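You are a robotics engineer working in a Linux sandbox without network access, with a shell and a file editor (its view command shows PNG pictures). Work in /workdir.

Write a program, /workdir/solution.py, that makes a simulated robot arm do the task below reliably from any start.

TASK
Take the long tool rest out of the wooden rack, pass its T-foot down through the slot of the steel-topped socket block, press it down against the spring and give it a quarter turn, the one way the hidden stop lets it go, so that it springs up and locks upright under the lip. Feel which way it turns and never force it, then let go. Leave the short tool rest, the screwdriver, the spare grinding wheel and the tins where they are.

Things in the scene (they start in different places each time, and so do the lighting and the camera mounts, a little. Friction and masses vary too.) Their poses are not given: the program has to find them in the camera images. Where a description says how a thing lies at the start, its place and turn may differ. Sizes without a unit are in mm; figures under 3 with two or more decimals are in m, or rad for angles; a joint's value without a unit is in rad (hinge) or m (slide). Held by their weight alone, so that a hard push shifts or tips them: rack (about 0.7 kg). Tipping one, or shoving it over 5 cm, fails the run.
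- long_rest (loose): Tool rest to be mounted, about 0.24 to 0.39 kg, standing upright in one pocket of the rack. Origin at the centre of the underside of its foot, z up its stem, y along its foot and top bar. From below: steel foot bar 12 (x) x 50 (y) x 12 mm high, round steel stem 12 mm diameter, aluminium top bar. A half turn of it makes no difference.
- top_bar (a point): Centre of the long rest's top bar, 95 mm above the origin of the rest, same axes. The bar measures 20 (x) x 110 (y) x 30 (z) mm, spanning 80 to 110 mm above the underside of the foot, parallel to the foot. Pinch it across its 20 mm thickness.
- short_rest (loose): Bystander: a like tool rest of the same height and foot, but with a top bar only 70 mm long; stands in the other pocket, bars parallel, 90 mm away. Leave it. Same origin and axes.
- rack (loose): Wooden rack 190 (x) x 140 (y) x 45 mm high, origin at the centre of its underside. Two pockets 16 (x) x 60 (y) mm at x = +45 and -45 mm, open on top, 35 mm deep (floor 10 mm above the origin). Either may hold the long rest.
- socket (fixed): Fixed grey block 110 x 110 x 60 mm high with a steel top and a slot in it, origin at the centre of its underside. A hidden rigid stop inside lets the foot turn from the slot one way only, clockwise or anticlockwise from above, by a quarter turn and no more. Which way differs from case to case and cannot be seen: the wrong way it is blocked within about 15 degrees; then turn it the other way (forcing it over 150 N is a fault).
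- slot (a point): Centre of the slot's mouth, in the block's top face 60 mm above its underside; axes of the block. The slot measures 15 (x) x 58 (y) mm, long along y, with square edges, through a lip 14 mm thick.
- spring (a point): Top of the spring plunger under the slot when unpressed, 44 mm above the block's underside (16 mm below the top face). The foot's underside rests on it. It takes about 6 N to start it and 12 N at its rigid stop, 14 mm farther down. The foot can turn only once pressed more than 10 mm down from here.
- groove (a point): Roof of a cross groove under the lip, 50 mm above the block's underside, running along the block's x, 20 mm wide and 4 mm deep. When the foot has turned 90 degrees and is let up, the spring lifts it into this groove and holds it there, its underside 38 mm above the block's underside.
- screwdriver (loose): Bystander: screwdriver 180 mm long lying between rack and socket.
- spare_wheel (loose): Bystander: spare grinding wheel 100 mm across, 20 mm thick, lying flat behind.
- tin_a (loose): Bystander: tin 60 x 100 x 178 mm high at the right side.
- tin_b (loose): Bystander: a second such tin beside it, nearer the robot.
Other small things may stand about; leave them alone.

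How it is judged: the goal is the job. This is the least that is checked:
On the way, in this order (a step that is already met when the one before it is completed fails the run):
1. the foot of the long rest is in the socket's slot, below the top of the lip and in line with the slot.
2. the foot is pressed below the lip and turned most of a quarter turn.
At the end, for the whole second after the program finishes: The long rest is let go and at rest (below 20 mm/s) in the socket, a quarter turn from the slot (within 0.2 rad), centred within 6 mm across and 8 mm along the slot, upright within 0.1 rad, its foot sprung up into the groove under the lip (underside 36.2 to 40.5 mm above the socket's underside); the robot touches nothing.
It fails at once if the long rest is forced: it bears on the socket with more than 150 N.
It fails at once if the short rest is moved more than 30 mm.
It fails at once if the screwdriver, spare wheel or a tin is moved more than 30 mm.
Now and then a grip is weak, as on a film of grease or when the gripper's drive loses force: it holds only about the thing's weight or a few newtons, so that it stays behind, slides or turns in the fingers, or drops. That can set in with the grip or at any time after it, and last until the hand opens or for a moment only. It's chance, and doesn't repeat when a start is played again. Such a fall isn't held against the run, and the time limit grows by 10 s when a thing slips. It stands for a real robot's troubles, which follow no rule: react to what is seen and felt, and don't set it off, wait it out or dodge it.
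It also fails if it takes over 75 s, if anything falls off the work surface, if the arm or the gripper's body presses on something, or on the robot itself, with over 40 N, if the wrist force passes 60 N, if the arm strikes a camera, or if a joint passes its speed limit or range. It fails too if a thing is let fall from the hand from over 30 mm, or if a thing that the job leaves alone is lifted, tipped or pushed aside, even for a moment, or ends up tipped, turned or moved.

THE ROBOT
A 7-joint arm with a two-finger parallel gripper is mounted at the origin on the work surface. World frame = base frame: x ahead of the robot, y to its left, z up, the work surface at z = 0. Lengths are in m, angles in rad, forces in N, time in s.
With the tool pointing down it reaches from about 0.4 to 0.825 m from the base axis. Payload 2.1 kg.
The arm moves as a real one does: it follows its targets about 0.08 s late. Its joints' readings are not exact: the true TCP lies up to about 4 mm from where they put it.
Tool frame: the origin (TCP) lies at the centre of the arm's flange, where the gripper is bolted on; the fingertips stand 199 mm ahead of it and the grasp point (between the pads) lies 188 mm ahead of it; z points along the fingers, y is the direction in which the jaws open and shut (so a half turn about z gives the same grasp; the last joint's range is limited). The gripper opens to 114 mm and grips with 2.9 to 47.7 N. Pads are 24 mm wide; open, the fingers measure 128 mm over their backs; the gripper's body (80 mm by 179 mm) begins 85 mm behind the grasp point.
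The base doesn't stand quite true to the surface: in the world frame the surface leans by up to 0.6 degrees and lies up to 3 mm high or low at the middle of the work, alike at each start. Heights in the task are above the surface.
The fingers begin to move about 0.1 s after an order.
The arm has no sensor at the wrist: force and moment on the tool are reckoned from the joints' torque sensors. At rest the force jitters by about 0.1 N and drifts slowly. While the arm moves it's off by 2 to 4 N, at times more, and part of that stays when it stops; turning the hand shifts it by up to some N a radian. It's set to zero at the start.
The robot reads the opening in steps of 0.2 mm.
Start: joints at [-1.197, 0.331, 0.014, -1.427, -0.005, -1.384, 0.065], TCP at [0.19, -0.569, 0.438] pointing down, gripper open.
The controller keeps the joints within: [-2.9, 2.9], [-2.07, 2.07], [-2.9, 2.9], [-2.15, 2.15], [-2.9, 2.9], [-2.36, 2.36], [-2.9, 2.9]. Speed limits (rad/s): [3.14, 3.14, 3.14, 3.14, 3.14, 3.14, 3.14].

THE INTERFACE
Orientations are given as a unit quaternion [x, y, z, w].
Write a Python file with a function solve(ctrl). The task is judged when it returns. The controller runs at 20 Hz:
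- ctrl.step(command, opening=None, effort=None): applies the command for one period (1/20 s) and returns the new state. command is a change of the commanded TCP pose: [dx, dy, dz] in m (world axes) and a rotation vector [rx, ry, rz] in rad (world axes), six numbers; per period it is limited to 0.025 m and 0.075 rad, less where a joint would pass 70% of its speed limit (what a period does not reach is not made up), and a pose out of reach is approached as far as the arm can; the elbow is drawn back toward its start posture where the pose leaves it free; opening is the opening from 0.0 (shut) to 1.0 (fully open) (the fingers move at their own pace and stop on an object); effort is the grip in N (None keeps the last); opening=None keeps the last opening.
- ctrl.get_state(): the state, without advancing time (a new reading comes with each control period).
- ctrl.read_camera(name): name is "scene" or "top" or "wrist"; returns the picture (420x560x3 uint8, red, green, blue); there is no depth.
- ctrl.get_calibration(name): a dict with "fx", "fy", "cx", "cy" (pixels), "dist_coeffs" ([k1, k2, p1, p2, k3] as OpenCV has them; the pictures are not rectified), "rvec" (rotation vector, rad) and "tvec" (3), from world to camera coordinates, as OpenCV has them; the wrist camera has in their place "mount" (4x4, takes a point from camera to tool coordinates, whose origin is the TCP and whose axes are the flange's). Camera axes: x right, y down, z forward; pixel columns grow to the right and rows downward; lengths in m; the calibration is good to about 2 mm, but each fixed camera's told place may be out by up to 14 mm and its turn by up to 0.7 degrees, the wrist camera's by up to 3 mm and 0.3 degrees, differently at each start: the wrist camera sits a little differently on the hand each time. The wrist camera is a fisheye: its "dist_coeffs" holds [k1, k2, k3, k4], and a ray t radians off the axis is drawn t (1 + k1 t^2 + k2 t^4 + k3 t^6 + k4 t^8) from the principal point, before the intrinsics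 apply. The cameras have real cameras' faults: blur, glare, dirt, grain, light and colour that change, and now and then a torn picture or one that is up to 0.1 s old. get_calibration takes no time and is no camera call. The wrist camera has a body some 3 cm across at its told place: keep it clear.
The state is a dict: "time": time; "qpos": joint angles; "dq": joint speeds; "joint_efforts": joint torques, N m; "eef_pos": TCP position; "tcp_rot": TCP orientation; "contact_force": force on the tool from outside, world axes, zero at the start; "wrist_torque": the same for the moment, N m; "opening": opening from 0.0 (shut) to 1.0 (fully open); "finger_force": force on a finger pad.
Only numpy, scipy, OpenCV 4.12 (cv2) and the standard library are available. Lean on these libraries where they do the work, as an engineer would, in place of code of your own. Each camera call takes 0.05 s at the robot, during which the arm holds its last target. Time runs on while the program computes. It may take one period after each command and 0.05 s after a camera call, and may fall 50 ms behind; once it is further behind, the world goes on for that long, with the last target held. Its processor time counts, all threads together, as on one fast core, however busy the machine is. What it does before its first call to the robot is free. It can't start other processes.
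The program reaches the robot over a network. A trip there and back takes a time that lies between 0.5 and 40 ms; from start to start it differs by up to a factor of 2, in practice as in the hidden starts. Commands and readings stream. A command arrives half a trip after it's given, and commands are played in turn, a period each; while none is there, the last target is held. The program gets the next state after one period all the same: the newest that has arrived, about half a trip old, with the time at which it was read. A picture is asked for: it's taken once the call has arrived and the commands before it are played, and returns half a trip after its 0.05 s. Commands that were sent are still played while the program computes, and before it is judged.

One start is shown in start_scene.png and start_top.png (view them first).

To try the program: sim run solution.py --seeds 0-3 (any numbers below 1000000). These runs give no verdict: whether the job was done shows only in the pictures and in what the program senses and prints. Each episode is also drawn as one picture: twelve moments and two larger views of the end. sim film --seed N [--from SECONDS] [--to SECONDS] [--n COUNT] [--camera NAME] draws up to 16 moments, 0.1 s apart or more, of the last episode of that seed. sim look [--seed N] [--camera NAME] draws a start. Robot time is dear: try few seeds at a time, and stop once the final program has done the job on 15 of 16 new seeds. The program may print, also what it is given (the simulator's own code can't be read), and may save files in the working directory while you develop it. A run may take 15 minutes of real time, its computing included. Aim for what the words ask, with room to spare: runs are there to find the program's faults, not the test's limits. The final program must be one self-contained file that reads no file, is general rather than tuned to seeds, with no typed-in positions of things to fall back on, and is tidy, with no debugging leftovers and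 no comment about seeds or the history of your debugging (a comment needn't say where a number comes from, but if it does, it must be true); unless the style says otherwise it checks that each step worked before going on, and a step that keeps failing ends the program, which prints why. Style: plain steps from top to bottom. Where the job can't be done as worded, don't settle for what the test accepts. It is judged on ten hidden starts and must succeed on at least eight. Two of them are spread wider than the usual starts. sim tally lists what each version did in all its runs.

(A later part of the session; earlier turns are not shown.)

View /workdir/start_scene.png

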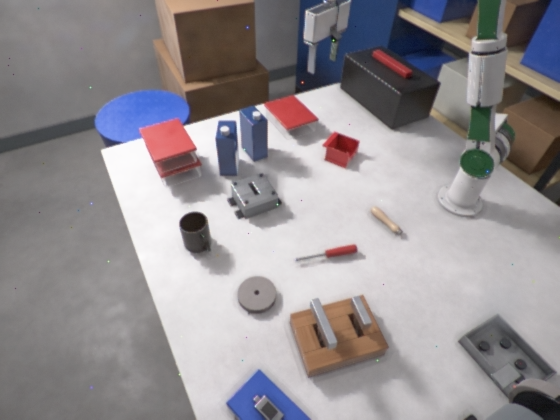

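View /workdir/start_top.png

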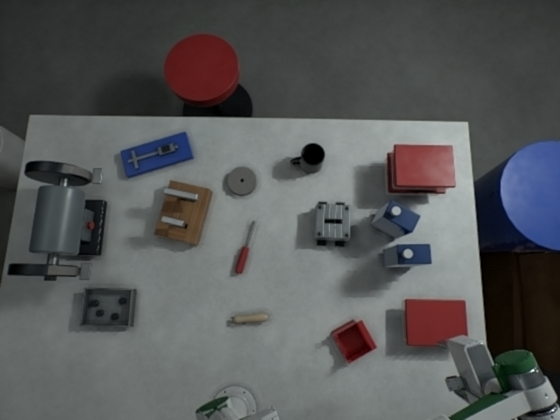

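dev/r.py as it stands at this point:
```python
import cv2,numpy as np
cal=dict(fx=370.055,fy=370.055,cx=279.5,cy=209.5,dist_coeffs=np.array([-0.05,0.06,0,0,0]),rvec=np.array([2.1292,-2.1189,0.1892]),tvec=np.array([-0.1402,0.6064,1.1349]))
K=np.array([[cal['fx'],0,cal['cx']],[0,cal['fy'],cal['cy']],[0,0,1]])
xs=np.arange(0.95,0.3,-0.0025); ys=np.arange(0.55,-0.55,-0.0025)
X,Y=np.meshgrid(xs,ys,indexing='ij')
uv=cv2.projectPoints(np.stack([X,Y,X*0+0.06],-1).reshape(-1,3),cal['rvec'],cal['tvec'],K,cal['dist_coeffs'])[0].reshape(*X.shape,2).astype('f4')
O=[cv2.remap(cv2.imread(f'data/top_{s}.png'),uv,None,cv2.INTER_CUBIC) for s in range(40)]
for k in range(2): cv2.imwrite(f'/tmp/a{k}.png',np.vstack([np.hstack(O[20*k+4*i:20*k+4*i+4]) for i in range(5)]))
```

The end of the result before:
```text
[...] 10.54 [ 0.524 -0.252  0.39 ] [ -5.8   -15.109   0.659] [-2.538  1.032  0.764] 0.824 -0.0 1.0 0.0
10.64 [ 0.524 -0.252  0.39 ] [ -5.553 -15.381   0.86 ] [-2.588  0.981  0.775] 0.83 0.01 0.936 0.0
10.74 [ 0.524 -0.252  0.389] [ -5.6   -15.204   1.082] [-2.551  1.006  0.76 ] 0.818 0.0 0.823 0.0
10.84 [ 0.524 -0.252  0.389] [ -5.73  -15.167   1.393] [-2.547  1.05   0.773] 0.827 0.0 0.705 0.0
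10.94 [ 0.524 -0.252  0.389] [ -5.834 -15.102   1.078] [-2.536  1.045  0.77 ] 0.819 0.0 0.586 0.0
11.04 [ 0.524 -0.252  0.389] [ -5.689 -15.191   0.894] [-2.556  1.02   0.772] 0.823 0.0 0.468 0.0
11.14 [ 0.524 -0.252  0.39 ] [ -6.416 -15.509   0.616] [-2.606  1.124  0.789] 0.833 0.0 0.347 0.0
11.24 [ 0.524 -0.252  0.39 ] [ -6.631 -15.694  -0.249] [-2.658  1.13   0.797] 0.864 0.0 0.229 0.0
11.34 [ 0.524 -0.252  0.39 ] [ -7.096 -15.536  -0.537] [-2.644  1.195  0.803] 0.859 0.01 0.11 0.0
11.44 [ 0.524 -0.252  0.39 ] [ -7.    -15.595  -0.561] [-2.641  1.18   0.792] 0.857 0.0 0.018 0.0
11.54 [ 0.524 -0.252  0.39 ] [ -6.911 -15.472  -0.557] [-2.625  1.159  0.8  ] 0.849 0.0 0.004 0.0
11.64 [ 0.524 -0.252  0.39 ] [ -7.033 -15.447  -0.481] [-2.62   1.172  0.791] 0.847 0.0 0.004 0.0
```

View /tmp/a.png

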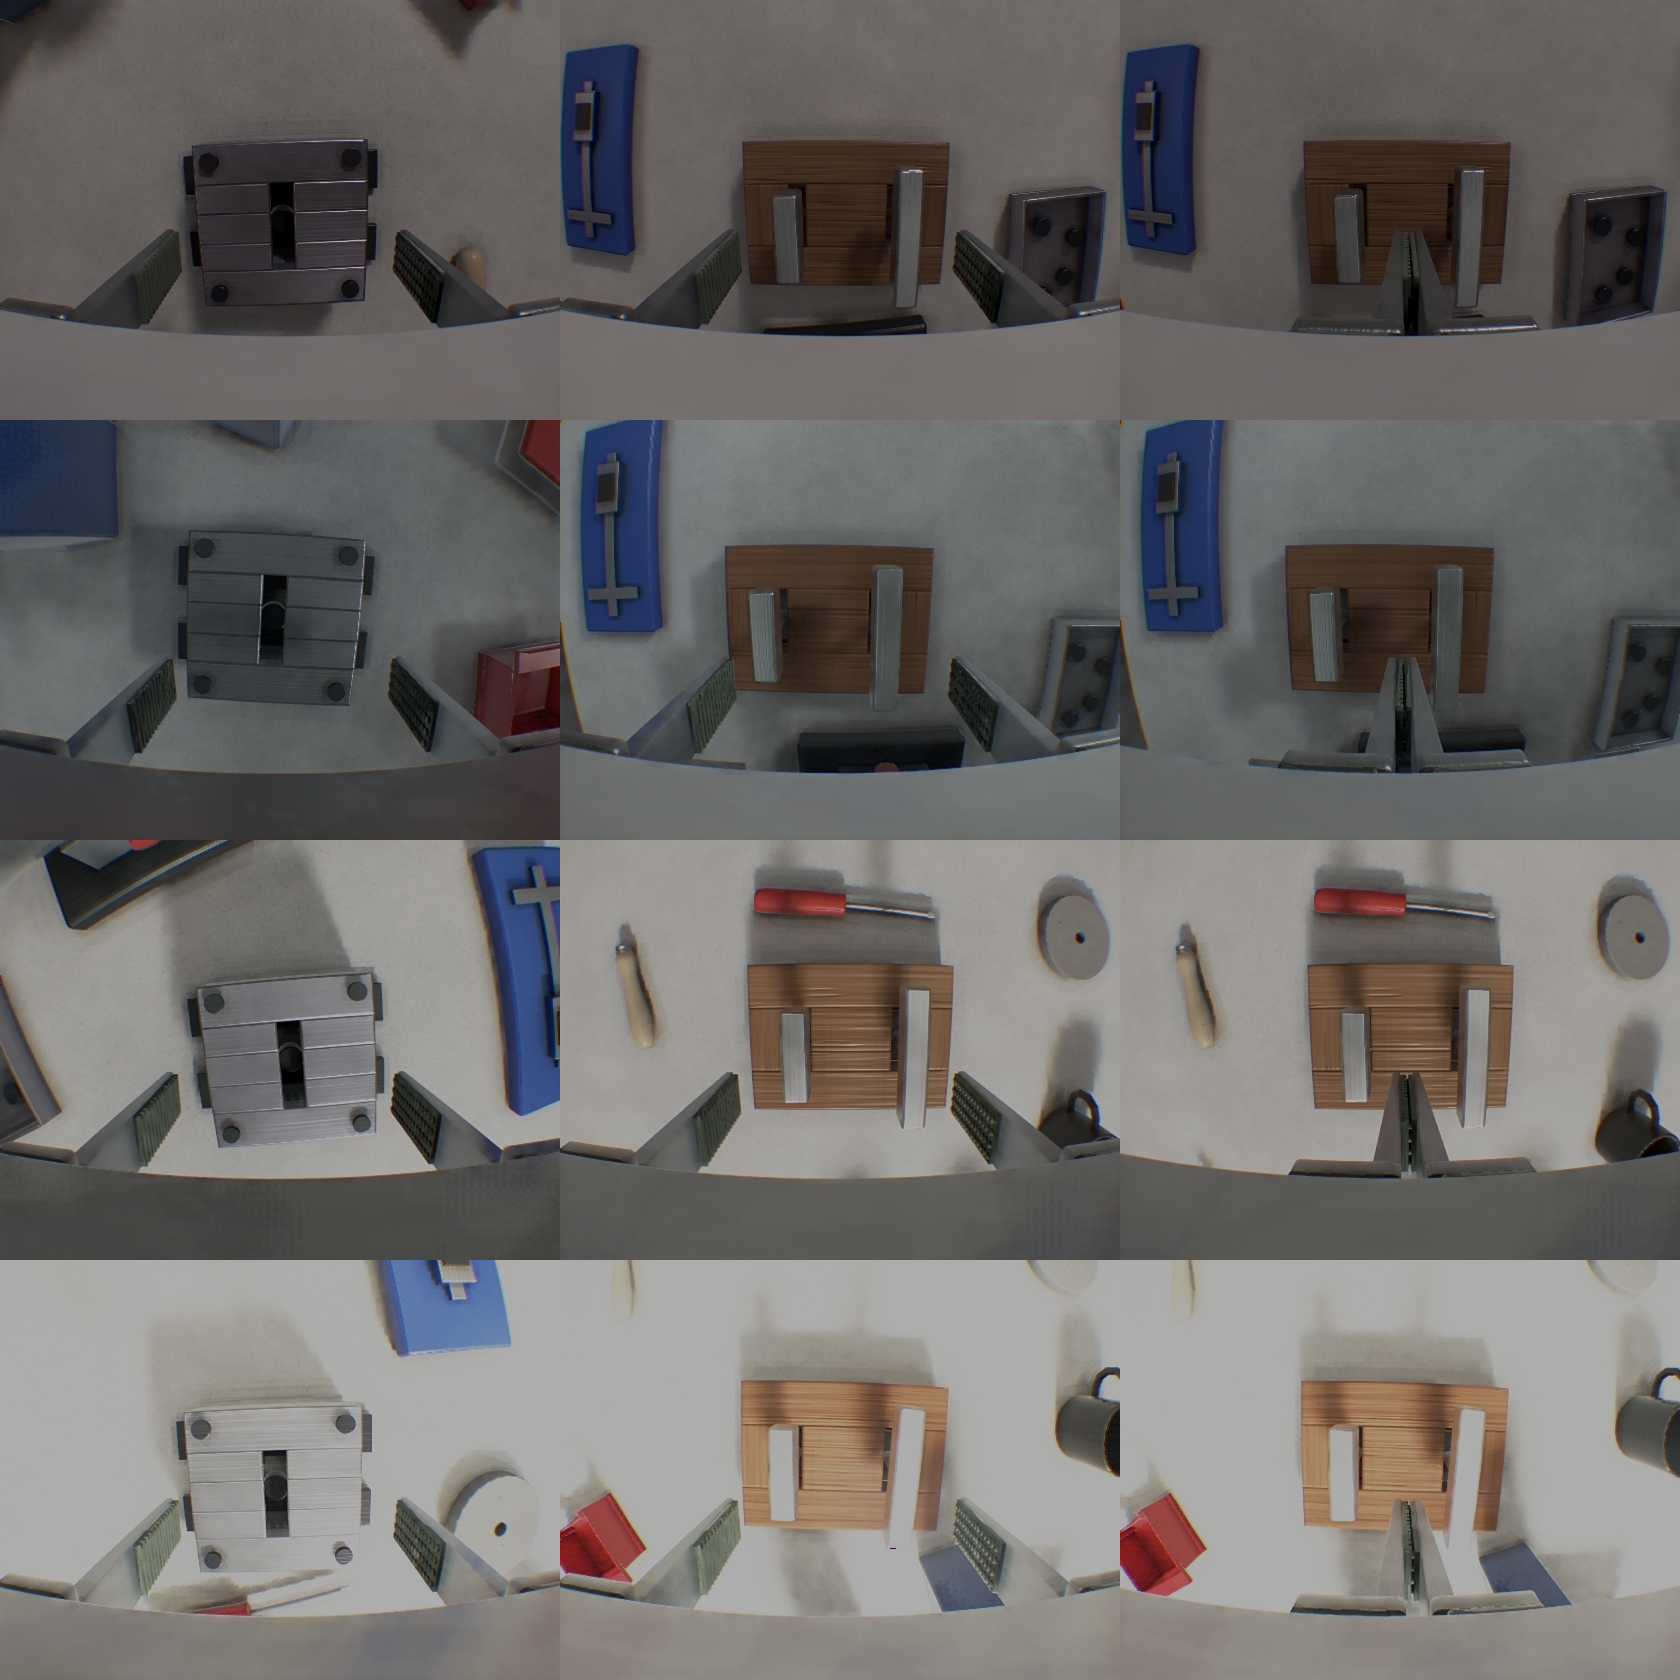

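```bash
cd /workdir; cat > dev/vis.py <<'E'
import cv2
import numpy as np
from scipy.optimize import least_squares
from scipy.spatial.transform import Rotation
cv2.setNumThreads(1)

def rot2(yaw):
    return np.array([[np.cos(yaw), -np.sin(yaw)], [np.sin(yaw), np.cos(yaw)]])

class View:
    def __init__(self, image, cal, state=None, shift=(0, 0)):
        self.image, self.cal = image.astype(np.float32), cal
        if state is None:
            self.axes = Rotation.from_rotvec(np.ravel(cal["rvec"])).as_matrix().T
            self.eye = -self.axes @ np.ravel(cal["tvec"])
        else:
            hand = Rotation.from_quat(state["tcp_rot"]).as_matrix()
            mount = np.asarray(cal["mount"])
            self.axes = hand @ mount[:3, :3]
            self.eye = state["eef_pos"] + hand @ (mount[:3, 3] + [*shift, 0])

    def sample(self, pose, points):
        """Colours at points (rows x columns x 2) of the level plane through pose = x, y, z, yaw."""
        flat = points.reshape(-1, 2) @ rot2(pose[3]).T + pose[:2]
        rays = (np.c_[flat, np.full(len(flat), pose[2])] - self.eye) @ self.axes
        c = self.cal
        k = np.array([[c["fx"], 0, c["cx"]], [0, c["fy"], c["cy"]], [0, 0, 1]])
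        project = cv2.fisheye.projectPoints if "mount" in c else cv2.projectPoints
        pixels = project(rays[None], np.zeros(3), np.zeros(3), k, np.asarray(c["dist_coeffs"], float))[0]
        pixels = pixels.reshape(points.shape).astype(np.float32)
        return cv2.remap(self.image, pixels, None, cv2.INTER_LINEAR, borderMode=cv2.BORDER_REPLICATE)

def grid(half_x, half_y, cell):
    nx, ny = round(half_x / cell), round(half_y / cell)
    return np.stack(np.meshgrid(np.arange(-nx, nx + 1), np.arange(-ny, ny + 1)), -1) * cell
E
cat > dev/t.py <<'E'
from vis import *
import pickle,glob,time
rows=[]
for f in sorted(glob.glob('data/a_*.pkl')):
    d=pickle.load(open(f,'rb')); S=d['shots']; s=d['s']
    v=View(S[2][1],d['wc'],S[2][2]); t=time.time()
    im=v.sample(np.array([s[1],s[2],.06,s[3]]),grid(.08,.08,.0002)); print(time.time()-t)
    rows.append((im[...,::-1]*255/np.percentile(im,99.5)).clip(0,255))
cv2.imwrite('/tmp/a.png',np.vstack([np.hstack(rows[:2]),np.hstack(rows[2:])]))
E
python3 dev/t.py
```

View /tmp/a.png

```text
0.24169039726257324
0.11458992958068848
0.08856892585754395
0.09755206108093262
[ WARN:0@0.995] global loadsave.cpp:1063 imwrite_ Unsupported depth image for selected encoder is fallbacked to CV_8U.
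```

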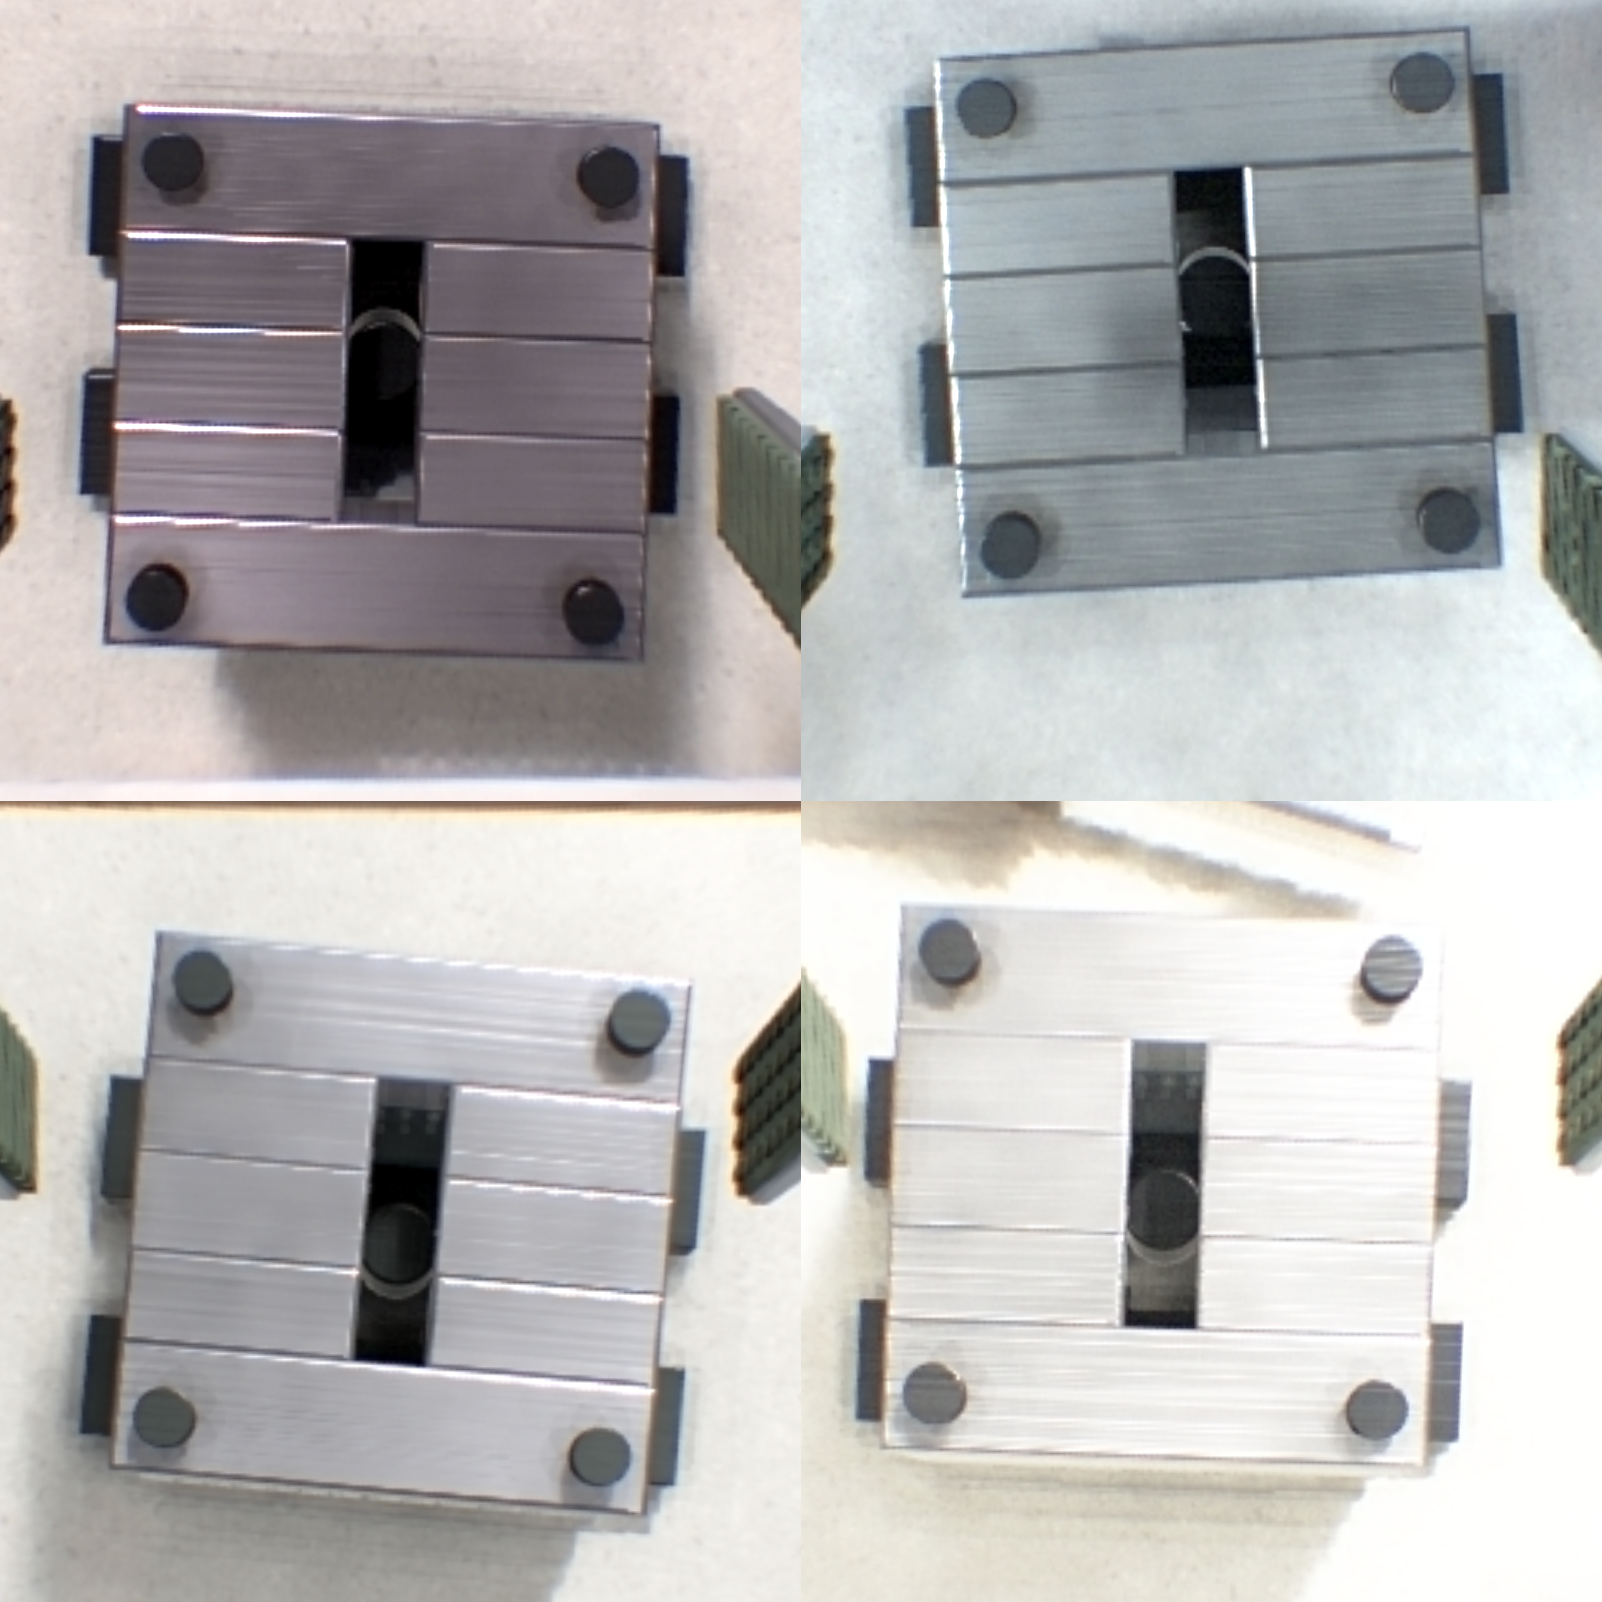

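```bash
cd /workdir; cat >> dev/vis.py <<'E'

SOCKET_TOP, RACK_TOP, BAR_TOP = 0.060, 0.045, 0.120

def brightness(rgb):
    return np.log(rgb.mean(-1) + 15)

def warmth(rgb):
    return np.log(rgb[..., 0] + 15) - np.log(rgb[..., 2] + 15)

def dark_marks(rgb, cell):
    size = int(0.024 / cell) | 1
    smooth = cv2.GaussianBlur(brightness(rgb), (0, 0), 0.7)
    return cv2.morphologyEx(smooth, cv2.MORPH_BLACKHAT, np.ones((size, size), np.uint8))

def wood(rgb, cell):
    logs = np.log(cv2.GaussianBlur(rgb, (0, 0), 1) + 10)
    logs -= np.median(logs[::4, ::4], axis=(0, 1))
    red, yellow = logs[..., 0] - logs[..., 1], logs[..., 1] - logs[..., 2]
    return np.clip(np.minimum(red, 2 * yellow), 0, 0.25) * (red < 3 * yellow + 0.1)

def socket_parts(x, y):
    slot = (abs(x) < 0.0075) & (abs(y) < 0.029)
    return [slot] + [np.hypot(x - a, y - b) < 0.0065 for a in (-0.044, 0.044) for b in (-0.044, 0.044)]

def socket_pattern(x, y):
    return ((abs(x) < 0.0075) & (abs(y) < 0.029)) + 0.8 * (np.hypot(abs(x) - 0.044, abs(y) - 0.044) < 0.0065)

def rack_pattern(x, y):
    x, y = abs(x), abs(y)
    return (x < 0.095) * (y < 0.070) * (1 - 0.5 * ((abs(x - 0.045) < 0.012) & (y < 0.045)))

def search(view, centre, half, cell, yaws, feature, pattern, radius, count=1):
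    points = grid(half[0] + radius, half[1] + radius, cell)
    picture = feature(view.sample(centre, points), cell).astype(np.float32)
    patch = grid(radius, radius, cell)
    scores = []
    for yaw in yaws:
        template = pattern(*np.moveaxis(patch @ rot2(yaw), -1, 0)).astype(np.float32)
        template = cv2.GaussianBlur(template, (0, 0), 0.8)
        scores.append(cv2.matchTemplate(picture, template, cv2.TM_CCOEFF_NORMED))
    scores, n, found = np.array(scores), len(patch) // 2, []
    for _ in range(count):
        k, i, j = np.unravel_index(scores.argmax(), scores.shape)
        xy = centre[:2] + rot2(centre[3]) @ points[i + n, j + n]
        found.append((scores[k, i, j], np.r_[xy, centre[2], centre[3] + yaws[k]]))
        scores[:, max(i - n, 0):i + n, max(j - n, 0):j + n] = -1
    return found

def outline(half_x, half_y, sign, pitch=0.008):
    """rows: x, y, nx, ny, sign of feature's change going outward"""
    rows = []
    for side in (-1, 1):
        for y in np.linspace(-half_y + 0.004, half_y - 0.004, max(round(2 * half_y / pitch), 2)):
            rows.append((side * half_x, y, side, 0, sign))
        for x in np.linspace(-half_x + 0.004, half_x - 0.004, max(round(2 * half_x / pitch), 2)):
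            rows.append((x, side * half_y, 0, side, sign))
    return np.array(rows)

def fit_edges(view, pose, edges, feature, reaches, free_height=True):
    spots, normals, signs = edges[:, :2], edges[:, 2:4], edges[:, 4:]
    for reach in reaches:
        across = np.arange(-reach, reach, 0.0002)
        along = np.linspace(-0.0025, 0.0025, 5)
        points = (spots[:, None, None] + normals[:, None, None] * across[:, None]
                  + normals[:, None, None, ::-1] * along[:, None, None])
        colours = view.sample(pose, points.reshape(-1, len(across), 2))
        profiles = feature(colours.reshape(len(edges), len(along), len(across), 3).mean(1))
        slope = gaussian_filter1d(profiles, 3, axis=1, order=1, mode="nearest")
        slope = np.where(signs == 0, abs(slope), slope * signs)
        seen = spots + normals * across[slope.argmax(1), None]
        rays = np.c_[seen @ rot2(pose[3]).T + pose[:2], np.full(len(seen), pose[2])] - view.eye
        height = pose[2]
        def misfit(p):
            hits = view.eye[:2] + rays[:, :2] * (p[2] - view.eye[2]) / rays[:, 2:]
            gaps = (((hits - p[:2]) @ rot2(p[3]) - spots) * normals).sum(1)
            return np.r_[gaps, (p[2] - height) * (0.02 if free_height else 10)]
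        fit = least_squares(misfit, pose, loss="cauchy", f_scale=reach / 5, x_scale=[1, 1, 5, 20],gtol=None)
        pose = fit.x
    return pose, abs(fit.fun[:-1]) < 0.001

SOCKET_EDGES = np.r_[outline(0.0075, 0.029, 1, 0.004), outline(0.055, 0.055, 0)]
RACK_EDGES = outline(0.095, 0.070, -1)
BAR_EDGES = outline(0.010, 0.055, 1, 0.004)
from scipy.ndimage import gaussian_filter1d
E
cat > dev/t.py <<'E'
from vis import *
import pickle,glob,time
np.set_printoptions(precision=4,suppress=True)
rows=[]
for f in sorted(glob.glob('data/a_*.pkl')):
    d=pickle.load(open(f,'rb')); S=d['shots']; s=d['s']; r=d['r']
    for k in range(3):
        v=View(S[k][1],d['wc'],S[k][2]); t=time.time()
        sc,p=search(v,np.array([s[1],s[2],.06,s[3]]),(.04,.04),.0015,np.radians(np.arange(-15,16,2)),dark_marks,socket_pattern,.054)[0]
        p,ok=fit_edges(v,p,SOCKET_EDGES,brightness,(.004,.0025,.002))
        print('S',round(sc,2),p,ok[:36].mean().round(2),ok[36:].mean().round(2),round(time.time()-t,2))
    for k in (3,4):
        v=View(S[k][1],d['wc'],S[k][2]); t=time.time()
        sc,p=search(v,np.array([r[1],r[2],.045,r[3]]),(.04,.04),.003,np.radians(np.arange(-15,16,2)),wood,rack_pattern,.115)[0]
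        p,ok=fit_edges(v,p,RACK_EDGES,warmth,(.008,.004,.003))
        print('R',round(sc,2),p,ok.mean().round(2),round(time.time()-t,2))
        for side in (-1,1):
            b=np.r_[p[:2]+rot2(p[3])@[side*.045,0],p[2]+.075,p[3]]
            w=warmth(v.sample(b,grid(.004,.05,.002))).mean()
            b,ok=fit_edges(v,b,BAR_EDGES,warmth,(.009,.004,.003),False)
            print('   bar',round(w,2),(b[:2]-p[:2])@rot2(p[3]),round(b[3]-p[3],3),ok.mean().round(2),ok[BAR_EDGES[:,3]!=0]*1)
cal=d['cal']
for s in range(40):
    v=View(cv2.imread(f'data/top_{s}.png')[...,::-1],cal); t=time.time()
    Y=np.radians(np.arange(-90,90,6))
    r=search(v,np.array([.58,0,.045,0]),(.25,.48),.004,Y,wood,rack_pattern,.12,2)
    k=search(v,np.array([.58,0,.06,0]),(.25,.48),.003,Y,dark_marks,socket_pattern,.054,4)
    k=[c for c in k if np.hypot(*(c[1]-r[0][1])[:2])>.12]
    print(s,round(r[0][0],2),r[0][1].round(2),round(r[1][0],2),'|',round(k[0][0],2),k[0][1].round(2),round(k[1][0],2),round(time.time()-t,2))
E
python3 dev/t.py
```

```text
S 0.86 [ 0.4295 -0.1631  0.0535 -0.1752] 1.0 0.75 0.05
S 0.81 [ 0.4292 -0.163   0.0538 -0.1759] 1.0 0.75 0.04
S 0.81 [ 0.4292 -0.1632  0.0547 -0.1809] 1.0 0.82 0.04
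R 0.85 [ 0.5381  0.3355  0.0383 -0.1114] 0.89 0.04
   bar -0.0 [-0.0456 -0.0008] 0.004 0.65 [1 1 1 1 1 1 1 1 1 1]
   bar 0.11 [0.0445 0.0067] -0.028 0.73 [1 1 1 1 1 1 1 1 1 0]
R 0.83 [ 0.5381  0.3356  0.0384 -0.1103] 0.88 0.03
   bar 0.0 [-0.0458 -0.0002] 0.011 0.68 [0 0 0 0 0 0 0 1 1 1]
   bar 0.09 [0.0438 0.0058] -0.049 0.47 [1 1 1 1 1 0 0 0 0 0]
S 0.89 [ 0.4638 -0.3316  0.0564  0.3613] 1.0 0.86 0.04
S 0.89 [ 0.4636 -0.332   0.0567  0.3608] 1.0 0.89 0.03
S 0.87 [ 0.4632 -0.3314  0.0549  0.3602] 1.0 0.82 0.04
R 0.87 [ 0.6167  0.34    0.0395 -0.0163] 0.95 0.03
   bar -0.05 [-0.0455 -0.0025] 0.019 0.7 [1 1 1 1 1 0 1 1 0 0]
   bar 0.06 [0.0449 0.0072] 0.005 0.59 [1 1 1 1 1 0 0 0 0 0]
R 0.84 [ 0.6166  0.3395  0.0394 -0.0155] 0.95 0.04
   bar -0.05 [-0.0457  0.0003] 0.014 0.83 [0 0 0 0 0 1 1 1 1 1]
   bar 0.04 [ 0.0448 -0.0006] 0.033 0.76 [1 1 0 0 1 0 1 1 0 1]
S 0.89 [ 0.5816  0.3104  0.0523 -0.3302] 1.0 0.75 0.04
S 0.88 [ 0.5813  0.3098  0.0524 -0.3284] 1.0 0.75 0.04
S 0.89 [ 0.5812  0.3108  0.0533 -0.3265] 1.0 0.75 0.04
R 0.85 [ 0.5085 -0.1068  0.0345 -0.1019] 0.95 0.04
   bar 0.14 [-0.0438 -0.0031] -0.026 0.73 [0 1 1 0 0 1 1 1 1 1]
   bar 0.01 [ 0.0461 -0.0024] 0.029 0.64 [1 1 1 1 1 0 0 0 0 1]
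R 0.83 [ 0.5084 -0.1072  0.0352 -0.1031] 0.98 0.04
   bar 0.12 [-0.0439 -0.009 ] -0.005 0.65 [0 1 0 0 1 1 1 1 1 0]
   bar 0.01 [ 0.0463 -0.0022] 0.04 0.64 [1 1 1 1 1 0 1 1 1 1]
S 0.92 [ 0.616   0.111   0.0566 -0.3837] 1.0 0.89 0.03
S 0.92 [ 0.6159  0.1104  0.0564 -0.3854] 1.0 0.91 0.03
S 0.93 [ 0.6163  0.11    0.0568 -0.3868] 1.0 0.93 0.03
R 0.85 [ 0.5251 -0.2526  0.0394 -0.0328] 0.9 0.03
   bar 0.15 [-0.0438  0.0005] -0.035 0.5 [0 0 0 0 0 1 1 1 1 1]
   bar 0.0 [ 0.0459 -0.0004] -0.032 0.89 [0 0 1 1 1 1 1 1 1 1]
R 0.81 [ 0.5248 -0.253   0.0394 -0.0331] 0.9 0.03
   bar 0.12 [-0.0448  0.0007] -0.005 0.55 [0 0 0 0 0 1 1 1 1 1]
   bar 0.0 [ 0.0458 -0.0005] -0.026 0.86 [1 0 0 0 0 1 1 1 1 1]
0 0.88 [ 0.53 -0.25  0.04  0.  ] 0.33 | 0.93 [ 0.62  0.11  0.06 -0.42] 0.72 0.11
1 0.83 [ 0.62  0.36  0.04 -0.1 ] 0.32 | 0.8 [ 0.46 -0.32  0.06  0.42] 0.78 0.1
2 0.83 [ 0.68 -0.19  0.04  0.  ] 0.33 | 0.78 [ 0.49  0.08  0.06 -0.31] 0.78 0.1
3 0.91 [ 0.53  0.1   0.04 -0.63] 0.28 | 0.85 [ 0.58 -0.16  0.06  0.  ] 0.8 0.1
4 0.91 [ 0.49 -0.1   0.04 -0.1 ] 0.44 | 0.8 [ 0.55  0.32  0.06 -0.31] 0.7 0.1
5 0.88 [ 0.55  0.33  0.04 -0.1 ] 0.33 | 0.8 [ 0.44 -0.16  0.06 -0.1 ] 0.74 0.11
6 0.9 [ 0.48 -0.25  0.04  0.  ] 0.35 | 0.88 [ 0.41  0.14  0.06 -0.1 ] 0.69 0.11
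7 0.84 [0.51 0.14 0.04 0.31] 0.3 | 0.79 [0.43 0.28 0.06 0.42] 0.79 0.1
8 0.91 [ 0.51 -0.2   0.04 -0.42] 0.42 | 0.88 [0.55 0.23 0.06 0.21] 0.66 0.1
9 0.87 [0.5  0.22 0.04 0.  ] 0.31 | 0.81 [ 0.43 -0.26  0.06  0.21] 0.75 0.1
10 0.86 [ 0.62 -0.2   0.04  0.42] 0.33 | 0.85 [ 0.63  0.16  0.06 -0.21] 0.72 0.1
11 0.57 [ 0.55 -0.22  0.04 -0.42] 0.34 | 0.72 [ 0.49 -0.02  0.06  1.15] 0.71 0.1
12 0.87 [ 0.61  0.23  0.04 -0.42] 0.85 | 0.84 [ 0.58 -0.22  0.06 -0.31] 0.77 0.1
13 0.89 [ 0.58  0.26  0.04 -0.52] 0.4 | 0.85 [ 0.53 -0.19  0.06 -0.21] 0.73 0.11
14 0.82 [0.63 0.1  0.04 0.31] 0.36 | 0.81 [ 0.49 -0.23  0.06  0.31] 0.72 0.1
15 0.89 [ 0.62 -0.26  0.04  0.21] 0.32 | 0.81 [ 0.63  0.2   0.06 -0.31] 0.73 0.1
Traceback (most recent call last):
  File "/workdir/dev/t.py", line 29, in <module>
    print(s,round(r[0][0],2),r[0][1].round(2),round(r[1][0],2),'|',round(k[0][0],2),k[0][1].round(2),round(k[1][0],2),round(time.time()-t,2))
                                                                                                           ~^^^
IndexError: list index out of range
```

```bash
cd /workdir; cat > dev/t2.py <<'E'
from vis import *
import pickle,glob,time
rows=[]
for f in sorted(glob.glob('data/a_*.pkl')):
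    d=pickle.load(open(f,'rb')); S=d['shots']; s=d['s']; r=d['r']
    v=View(S[4][1],d['wc'],S[4][2])
    sc,p=search(v,np.array([r[1],r[2],.045,r[3]]),(.04,.04),.003,np.radians(np.arange(-15,16,2)),wood,rack_pattern,.115)[0]
    p,ok=fit_edges(v,p,RACK_EDGES,warmth,(.008,.004,.003))
    p[2]+=.075
    im=v.sample(p,grid(.07,.07,.0004))
    n=lambda a:np.dstack([cv2.normalize(a,None,0,255,cv2.NORM_MINMAX)]*3)
    ims=[np.ascontiguousarray(a.astype('u1')) for a in (im[...,::-1]*1.4,n(warmth(im)),n(np.log(im[...,2]+15)),n(np.log(im[...,2]+15)-.6*np.log(im[...,0]+15)))]
    for a in ims:
        for x in (-55,-35,35,55):
            for y in (-55,-35,35,55): cv2.circle(a,(int(175+x*2.5),int(175+y*2.5)),1,(0,255,0),-1)
    rows.append(np.hstack(ims))
cv2.imwrite('/tmp/a.png',np.vstack(rows))
E
python3 dev/t2.py
```

View /tmp/a.png

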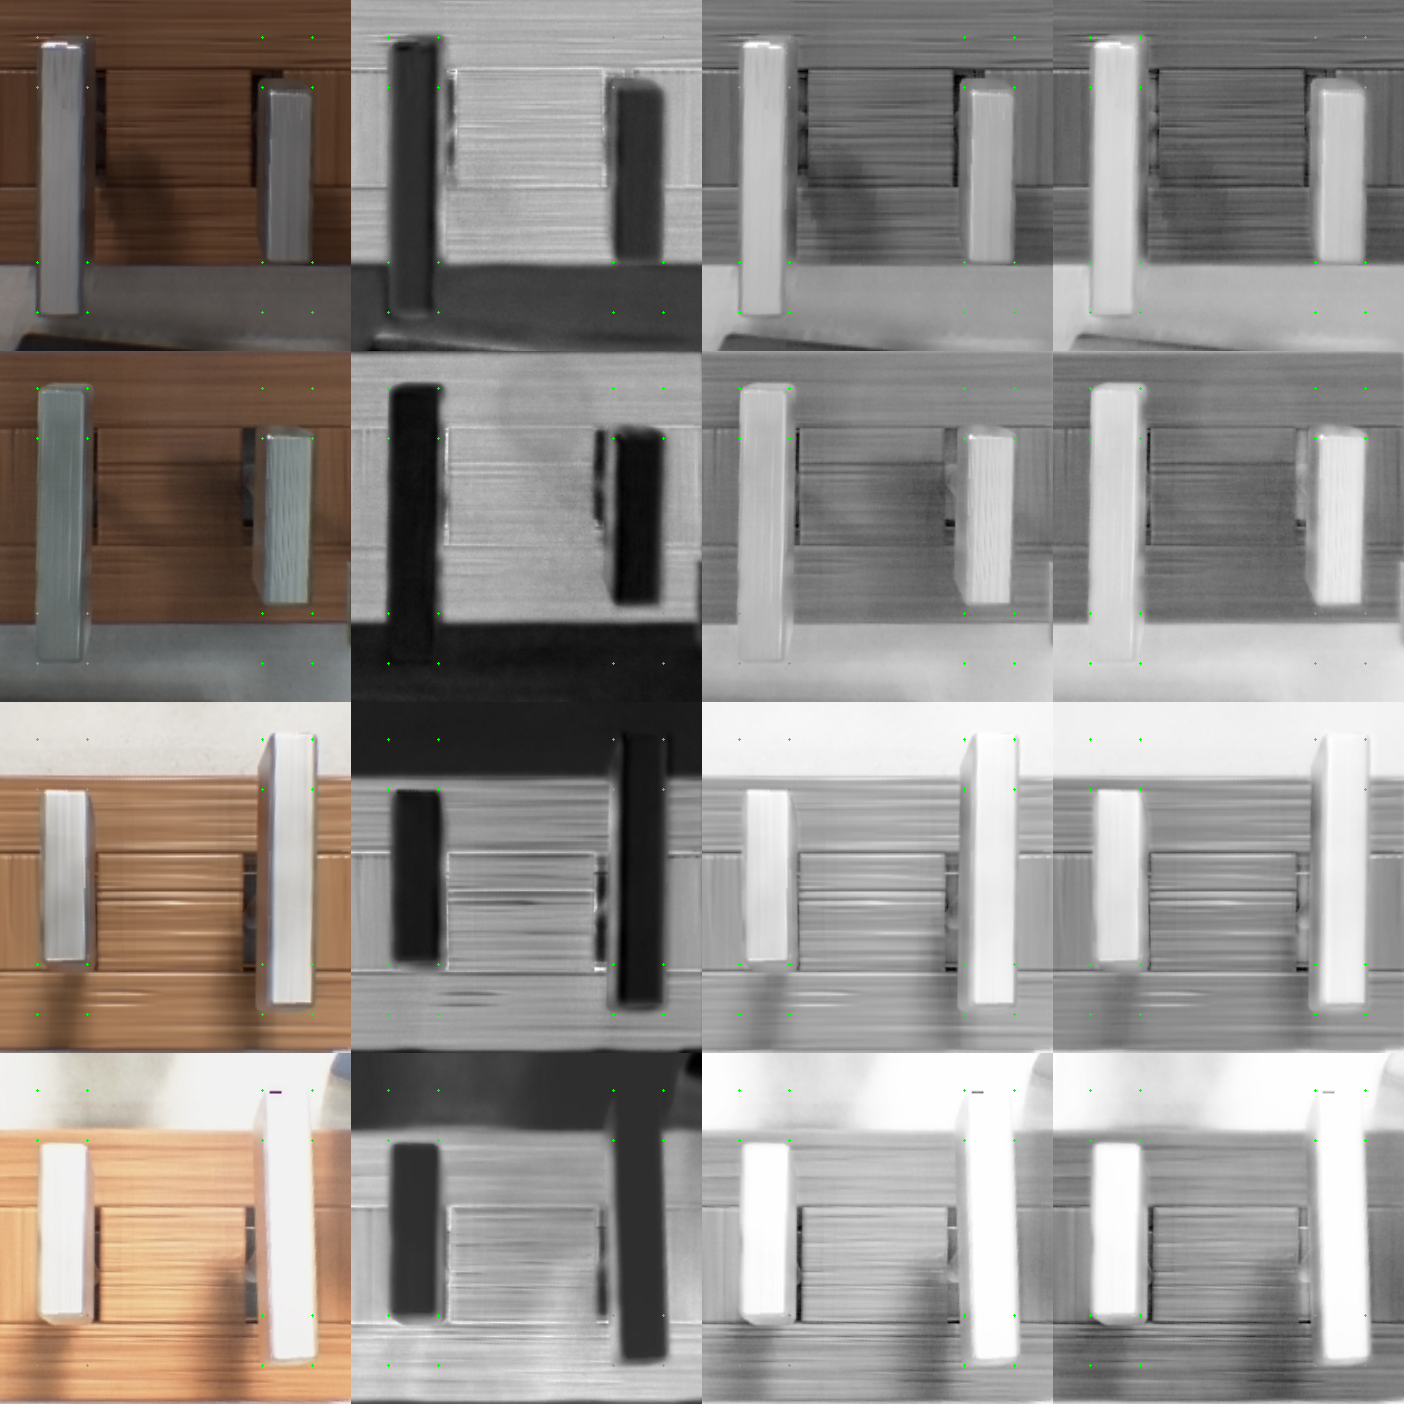

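```bash
cd /workdir; python3 - <<'E'
s=open('dev/vis.py').read()
a=s.index('def socket_parts'); b=s.index('def outline')
s=s[:a]+'''def slot_pattern(x, y):
    return (abs(x) < 0.0075) & (abs(y) < 0.029)

def bolt_pattern(x, y):
    return np.hypot(abs(x) - 0.044, abs(y) - 0.044) < 0.0065

def rack_pattern(x, y):
    x, y = abs(x), abs(y)
    return (x < 0.095) * (y < 0.070) * (1 - 0.5 * ((abs(x - 0.045) < 0.012) & (y < 0.045)))

def search(view, centre, half, cell, yaws, feature, patterns, radius, count=1):
    points = grid(half[0] + radius, half[1] + radius, cell)
    picture = feature(view.sample(centre, points), cell).astype(np.float32)
    patch = grid(radius, radius, cell)
    n, box = len(patch) // 2, patch.shape[:2]
    variance = cv2.blur(picture**2, box) - cv2.blur(picture, box) ** 2
    spread = np.sqrt(variance[n:-n, n:-n] + 0.03**2)
    scores = np.ones((len(yaws), *spread.shape), np.float32)
    for score, yaw in zip(scores, yaws):
        for pattern in patterns:
            template = pattern(*np.moveaxis(patch @ rot2(yaw), -1, 0)).astype(np.float32)
            template = cv2.GaussianBlur(template, (0, 0), 0.8)
            template = (template - template.mean()) / (template.std() * template.size)
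            score *= np.maximum(cv2.matchTemplate(picture, template, cv2.TM_CCORR) / spread, 0)
    found = []
    for _ in range(count):
        k, i, j = np.unravel_index(scores.argmax(), scores.shape)
        xy = centre[:2] + rot2(centre[3]) @ points[i + n, j + n]
        found.append((scores[k, i, j], np.r_[xy, centre[2], centre[3] + yaws[k]]))
        scores[:, max(i - n, 0):i + n, max(j - n, 0):j + n] = -1
    return found

'''+s[b:]
s=s.replace("return np.log(rgb[..., 0] + 15) - np.log(rgb[..., 2] + 15)","return 0.6 * np.log(rgb[..., 0] + 15) - np.log(rgb[..., 2] + 15)")
open('dev/vis.py','w').write(s)
s=open('dev/t.py').read().replace('socket_pattern','(slot_pattern,bolt_pattern)').replace('rack_pattern','(rack_pattern,)').replace(',.054,4)',',.054,6)')
open('dev/t.py','w').write(s)
E
python3 dev/t.py | grep -v bar
```

```text
S 0.27 [ 0.4295 -0.1631  0.0536 -0.1753] 1.0 0.77 0.06
S 0.24 [ 0.4292 -0.163   0.0538 -0.1762] 1.0 0.79 0.05
S 0.26 [ 0.4292 -0.1632  0.0547 -0.1809] 1.0 0.82 0.05
R 0.82 [ 0.5378  0.3349  0.0406 -0.1105] 0.89 0.03
R 0.8 [ 0.5379  0.3351  0.0407 -0.1087] 0.88 0.03
S 0.21 [ 0.4638 -0.3316  0.0565  0.3619] 1.0 0.86 0.04
S 0.22 [ 0.4636 -0.332   0.0567  0.3613] 1.0 0.89 0.04
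S 0.21 [ 0.4632 -0.3314  0.0549  0.3602] 1.0 0.82 0.05
R 0.84 [ 0.6167  0.3393  0.042  -0.0165] 0.96 0.03
R 0.81 [ 0.6166  0.3389  0.0419 -0.0173] 0.95 0.03
S 0.21 [ 0.5816  0.3104  0.0526 -0.3302] 1.0 0.73 0.04
S 0.22 [ 0.5813  0.3098  0.0524 -0.3284] 1.0 0.75 0.04
S 0.21 [ 0.5812  0.3108  0.0533 -0.3265] 1.0 0.75 0.04
R 0.82 [ 0.5086 -0.1066  0.0367 -0.1036] 0.94 0.03
R 0.79 [ 0.5084 -0.107   0.0372 -0.1044] 0.81 0.03
S 0.26 [ 0.616   0.111   0.0568 -0.3845] 1.0 0.89 0.04
S 0.26 [ 0.6159  0.1104  0.0565 -0.3856] 1.0 0.91 0.04
S 0.27 [ 0.6163  0.11    0.0568 -0.3868] 1.0 0.93 0.04
R 0.82 [ 0.5252 -0.2523  0.0402 -0.0333] 0.9 0.03
R 0.77 [ 0.5249 -0.2527  0.0402 -0.0332] 0.9 0.03
0 0.85 [ 0.53 -0.25  0.04  0.  ] 0.21 | nan [ 0.33 -0.48  0.06 -0.94] nan 0.11
1 0.8 [ 0.62  0.36  0.04 -0.1 ] 0.28 | nan [ 0.33 -0.48  0.06 -0.94] nan 0.09
2 0.8 [ 0.68 -0.19  0.04  0.  ] 0.3 | nan [ 0.33 -0.48  0.06 -0.94] nan 0.09
3 0.87 [ 0.53  0.1   0.04 -0.63] 0.19 | nan [ 0.33 -0.48  0.06 -0.94] nan 0.09
4 0.87 [ 0.49 -0.1   0.04 -0.1 ] 0.35 | nan [ 0.33 -0.48  0.06 -0.94] nan 0.1
5 0.85 [ 0.55  0.33  0.04 -0.1 ] 0.24 | nan [ 0.33 -0.48  0.06 -0.94] nan 0.09
6 0.87 [ 0.48 -0.25  0.04  0.  ] 0.26 | nan [ 0.33 -0.48  0.06 -0.94] nan 0.1
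7 0.81 [0.51 0.14 0.04 0.31] 0.21 | nan [ 0.33 -0.48  0.06 -0.94] nan 0.09
8 0.87 [ 0.51 -0.2   0.04 -0.42] 0.2 | nan [ 0.33 -0.48  0.06 -0.94] nan 0.09
9 0.84 [0.5  0.22 0.04 0.  ] 0.23 | nan [ 0.33 -0.48  0.06 -0.94] nan 0.09
10 0.83 [ 0.62 -0.2   0.04  0.42] 0.23 | nan [ 0.33 -0.48  0.06 -0.94] nan 0.1
11 0.5 [ 0.55 -0.22  0.04 -0.42] 0.29 | nan [ 0.33 -0.48  0.06 -0.94] nan 0.09
12 0.84 [ 0.61  0.23  0.04 -0.42] 0.2 | nan [ 0.33 -0.48  0.06 -0.94] nan 0.1
13 0.86 [ 0.58  0.26  0.04 -0.52] 0.14 | nan [ 0.33 -0.48  0.06 -0.94] nan 0.09
14 0.78 [0.63 0.1  0.04 0.31] 0.24 | nan [ 0.33 -0.48  0.06 -0.94] nan 0.1
15 0.86 [ 0.62 -0.26  0.04  0.21] 0.22 | nan [ 0.33 -0.48  0.06 -0.94] nan 0.1
16 0.83 [0.52 0.14 0.04 0.21] 0.24 | nan [ 0.33 -0.48  0.06 -0.94] nan 0.1
17 0.84 [ 0.52 -0.22  0.04 -0.31] 0.23 | nan [ 0.33 -0.48  0.06 -0.94] nan 0.09
18 0.79 [0.63 0.28 0.04 0.21] 0.29 | nan [ 0.33 -0.48  0.06 -0.94] nan 0.09
19 0.8 [0.54 0.35 0.04 0.21] 0.26 | nan [ 0.33 -0.48  0.06 -0.94] nan 0.09
20 0.84 [0.52 0.1  0.04 0.52] 0.2 | nan [ 0.33 -0.48  0.06 -0.94] nan 0.09
21 0.9 [ 0.52 -0.05  0.04 -0.52] 0.3 | nan [ 0.33 -0.48  0.06 -0.94] nan 0.1
22 0.77 [0.64 0.14 0.04 0.21] 0.31 | nan [ 0.33 -0.48  0.06 -0.94] nan 0.1
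23 0.72 [ 0.62 -0.28  0.04 -0.21] 0.32 | nan [ 0.33 -0.48  0.06 -0.94] nan 0.1
24 0.85 [ 0.55  0.13  0.04 -0.1 ] 0.26 | nan [ 0.33 -0.48  0.06 -0.94] nan 0.1
25 0.85 [ 0.56 -0.15  0.04  0.1 ] 0.27 | nan [ 0.33 -0.48  0.06 -0.94] nan 0.09
26 0.85 [ 0.6  -0.22  0.04 -0.42] 0.21 | nan [ 0.33 -0.48  0.06 -0.94] nan 0.1
27 0.81 [0.57 0.26 0.04 0.21] 0.3 | nan [ 0.33 -0.48  0.06 -0.94] nan 0.09
28 0.85 [ 0.6  -0.14  0.04  0.94] 0.13 | nan [ 0.33 -0.48  0.06 -0.94] nan 0.1
29 0.85 [ 0.61 -0.18  0.04  0.1 ] 0.28 | nan [ 0.33 -0.48  0.06 -0.94] nan 0.09
30 0.86 [ 0.56 -0.29  0.04 -0.31] 0.2 | nan [ 0.33 -0.48  0.06 -0.94] nan 0.1
31 0.81 [ 0.62  0.12  0.04 -0.31] 0.23 | nan [ 0.33 -0.48  0.06 -0.94] nan 0.1
32 0.84 [ 0.57  0.13  0.04 -0.1 ] 0.21 | nan [ 0.33 -0.48  0.06 -0.94] nan 0.1
33 0.82 [0.52 0.12 0.04 0.1 ] 0.26 | nan [ 0.33 -0.48  0.06 -0.94] nan 0.1
34 0.86 [ 0.51 -0.26  0.04 -0.1 ] 0.27 | nan [ 0.33 -0.48  0.06 -0.94] nan 0.1
35 0.83 [0.47 0.11 0.04 0.52] 0.21 | nan [ 0.33 -0.48  0.06 -0.94] nan 0.1
36 0.86 [ 0.47 -0.3   0.04 -0.1 ] 0.21 | nan [ 0.33 -0.48  0.06 -0.94] nan 0.1
37 0.82 [ 0.6   0.12  0.04 -0.52] 0.34 | nan [ 0.33 -0.48  0.06 -0.94] nan 0.1
38 0.82 [ 0.6  -0.3   0.04 -0.42] 0.2 | nan [ 0.33 -0.48  0.06 -0.94] nan 0.1
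39 0.83 [ 0.6   0.19  0.04 -0.42] 0.18 | nan [ 0.33 -0.48  0.06 -0.94] nan 0.1
/workdir/dev/vis.py:78: RuntimeWarning: invalid value encountered in divide
  template = (template - template.mean()) / (template.std() * template.size)
```

```bash
cd /workdir; sed -i 's/,\.054/,.066/g' dev/t.py; python3 dev/t.py | grep -v bar | tail -40
```

```text
0 0.85 [ 0.53 -0.25  0.04  0.  ] 0.21 | 0.1 [ 0.62  0.11  0.06 -0.42] 0.08 0.11
1 0.8 [ 0.62  0.36  0.04 -0.1 ] 0.28 | 0.11 [ 0.46 -0.32  0.06  0.31] 0.1 0.1
2 0.8 [ 0.68 -0.19  0.04  0.  ] 0.3 | 0.11 [ 0.49  0.08  0.06 -0.31] 0.09 0.1
3 0.87 [ 0.53  0.1   0.04 -0.63] 0.19 | 0.1 [ 0.58 -0.15  0.06  0.  ] 0.09 0.1
4 0.87 [ 0.49 -0.1   0.04 -0.1 ] 0.35 | 0.11 [ 0.55  0.32  0.06 -0.31] 0.09 0.11
5 0.85 [ 0.55  0.33  0.04 -0.1 ] 0.24 | 0.12 [ 0.44 -0.16  0.06 -0.1 ] 0.08 0.11
6 0.87 [ 0.48 -0.25  0.04  0.  ] 0.26 | 0.09 [ 0.33  0.09  0.06 -1.05] 0.08 0.1
7 0.81 [0.51 0.14 0.04 0.31] 0.21 | 0.11 [ 0.42 -0.09  0.06  0.73] 0.1 0.1
8 0.87 [ 0.51 -0.2   0.04 -0.42] 0.2 | 0.15 [0.55 0.23 0.06 0.21] 0.1 0.11
9 0.84 [0.5  0.22 0.04 0.  ] 0.23 | 0.1 [ 0.49 -0.26  0.06 -0.63] 0.08 0.11
10 0.83 [ 0.62 -0.2   0.04  0.42] 0.23 | 0.1 [ 0.63  0.16  0.06 -0.21] 0.07 0.1
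11 0.5 [ 0.55 -0.22  0.04 -0.42] 0.29 | 0.1 [ 0.59  0.17  0.06 -0.31] 0.07 0.11
12 0.84 [ 0.61  0.23  0.04 -0.42] 0.2 | 0.13 [ 0.51 -0.24  0.06  0.73] 0.11 0.11
13 0.86 [ 0.58  0.26  0.04 -0.52] 0.14 | 0.12 [ 0.53 -0.19  0.06 -0.21] 0.11 0.1
14 0.78 [0.63 0.1  0.04 0.31] 0.24 | 0.11 [ 0.56 -0.24  0.06 -0.52] 0.09 0.11
15 0.86 [ 0.62 -0.26  0.04  0.21] 0.22 | 0.12 [ 0.63  0.2   0.06 -0.31] 0.08 0.11
16 0.83 [0.52 0.14 0.04 0.21] 0.24 | 0.11 [ 0.36 -0.35  0.06  0.63] 0.1 0.11
17 0.84 [ 0.52 -0.22  0.04 -0.31] 0.23 | 0.11 [ 0.51  0.07  0.06 -0.1 ] 0.09 0.1
18 0.79 [0.63 0.28 0.04 0.21] 0.29 | 0.15 [ 0.54 -0.23  0.06  0.63] 0.14 0.11
19 0.8 [0.54 0.35 0.04 0.21] 0.26 | 0.08 [ 0.39 -0.16  0.06 -0.31] 0.08 0.11
20 0.84 [0.52 0.1  0.04 0.52] 0.2 | 0.08 [ 0.45 -0.24  0.06  0.  ] 0.08 0.12
21 0.9 [ 0.52 -0.05  0.04 -0.52] 0.3 | 0.1 [ 0.69  0.24  0.06 -0.31] 0.08 0.1
22 0.77 [0.64 0.14 0.04 0.21] 0.31 | 0.16 [ 0.57 -0.17  0.06  0.1 ] 0.07 0.1
23 0.72 [ 0.62 -0.28  0.04 -0.21] 0.32 | 0.08 [ 0.46  0.16  0.06 -1.15] 0.08 0.1
24 0.85 [ 0.55  0.13  0.04 -0.1 ] 0.26 | 0.08 [ 0.4  -0.21  0.06  1.05] 0.08 0.11
25 0.85 [ 0.56 -0.15  0.04  0.1 ] 0.27 | 0.1 [ 0.53 -0.02  0.06  0.63] 0.09 0.11
26 0.85 [ 0.6  -0.22  0.04 -0.42] 0.21 | 0.15 [0.54 0.23 0.06 0.21] 0.09 0.1
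27 0.81 [0.57 0.26 0.04 0.21] 0.3 | 0.1 [ 0.43 -0.2   0.06  0.73] 0.08 0.1
28 0.85 [ 0.6  -0.14  0.04  0.94] 0.13 | 0.09 [ 0.54  0.19  0.06 -0.31] 0.08 0.11
29 0.85 [ 0.61 -0.18  0.04  0.1 ] 0.28 | 0.09 [ 0.48  0.2   0.06 -0.94] 0.08 0.1
30 0.86 [ 0.56 -0.29  0.04 -0.31] 0.2 | 0.09 [0.44 0.16 0.06 0.1 ] 0.09 0.1
31 0.81 [ 0.62  0.12  0.04 -0.31] 0.23 | 0.18 [ 0.61 -0.23  0.06 -0.1 ] 0.09 0.11
32 0.84 [ 0.57  0.13  0.04 -0.1 ] 0.21 | 0.17 [ 0.62 -0.22  0.06 -0.1 ] 0.1 0.11
33 0.82 [0.52 0.12 0.04 0.1 ] 0.26 | 0.12 [ 0.47 -0.17  0.06  0.73] 0.09 0.1
34 0.86 [ 0.51 -0.26  0.04 -0.1 ] 0.27 | 0.08 [ 0.39  0.14  0.06 -1.05] 0.07 0.1
35 0.83 [0.47 0.11 0.04 0.52] 0.21 | 0.11 [ 0.45 -0.2   0.06 -0.52] 0.08 0.11
36 0.86 [ 0.47 -0.3   0.04 -0.1 ] 0.21 | 0.08 [ 0.43  0.09  0.06 -0.1 ] 0.05 0.12
37 0.82 [ 0.6   0.12  0.04 -0.52] 0.34 | 0.12 [ 0.45 -0.12  0.06  0.21] 0.11 0.11
38 0.82 [ 0.6  -0.3   0.04 -0.42] 0.2 | 0.14 [0.52 0.08 0.06 0.1 ] 0.09 0.11
39 0.83 [ 0.6   0.19  0.04 -0.42] 0.18 | 0.08 [ 0.39 -0.33  0.06  0.73] 0.06 0.11
```

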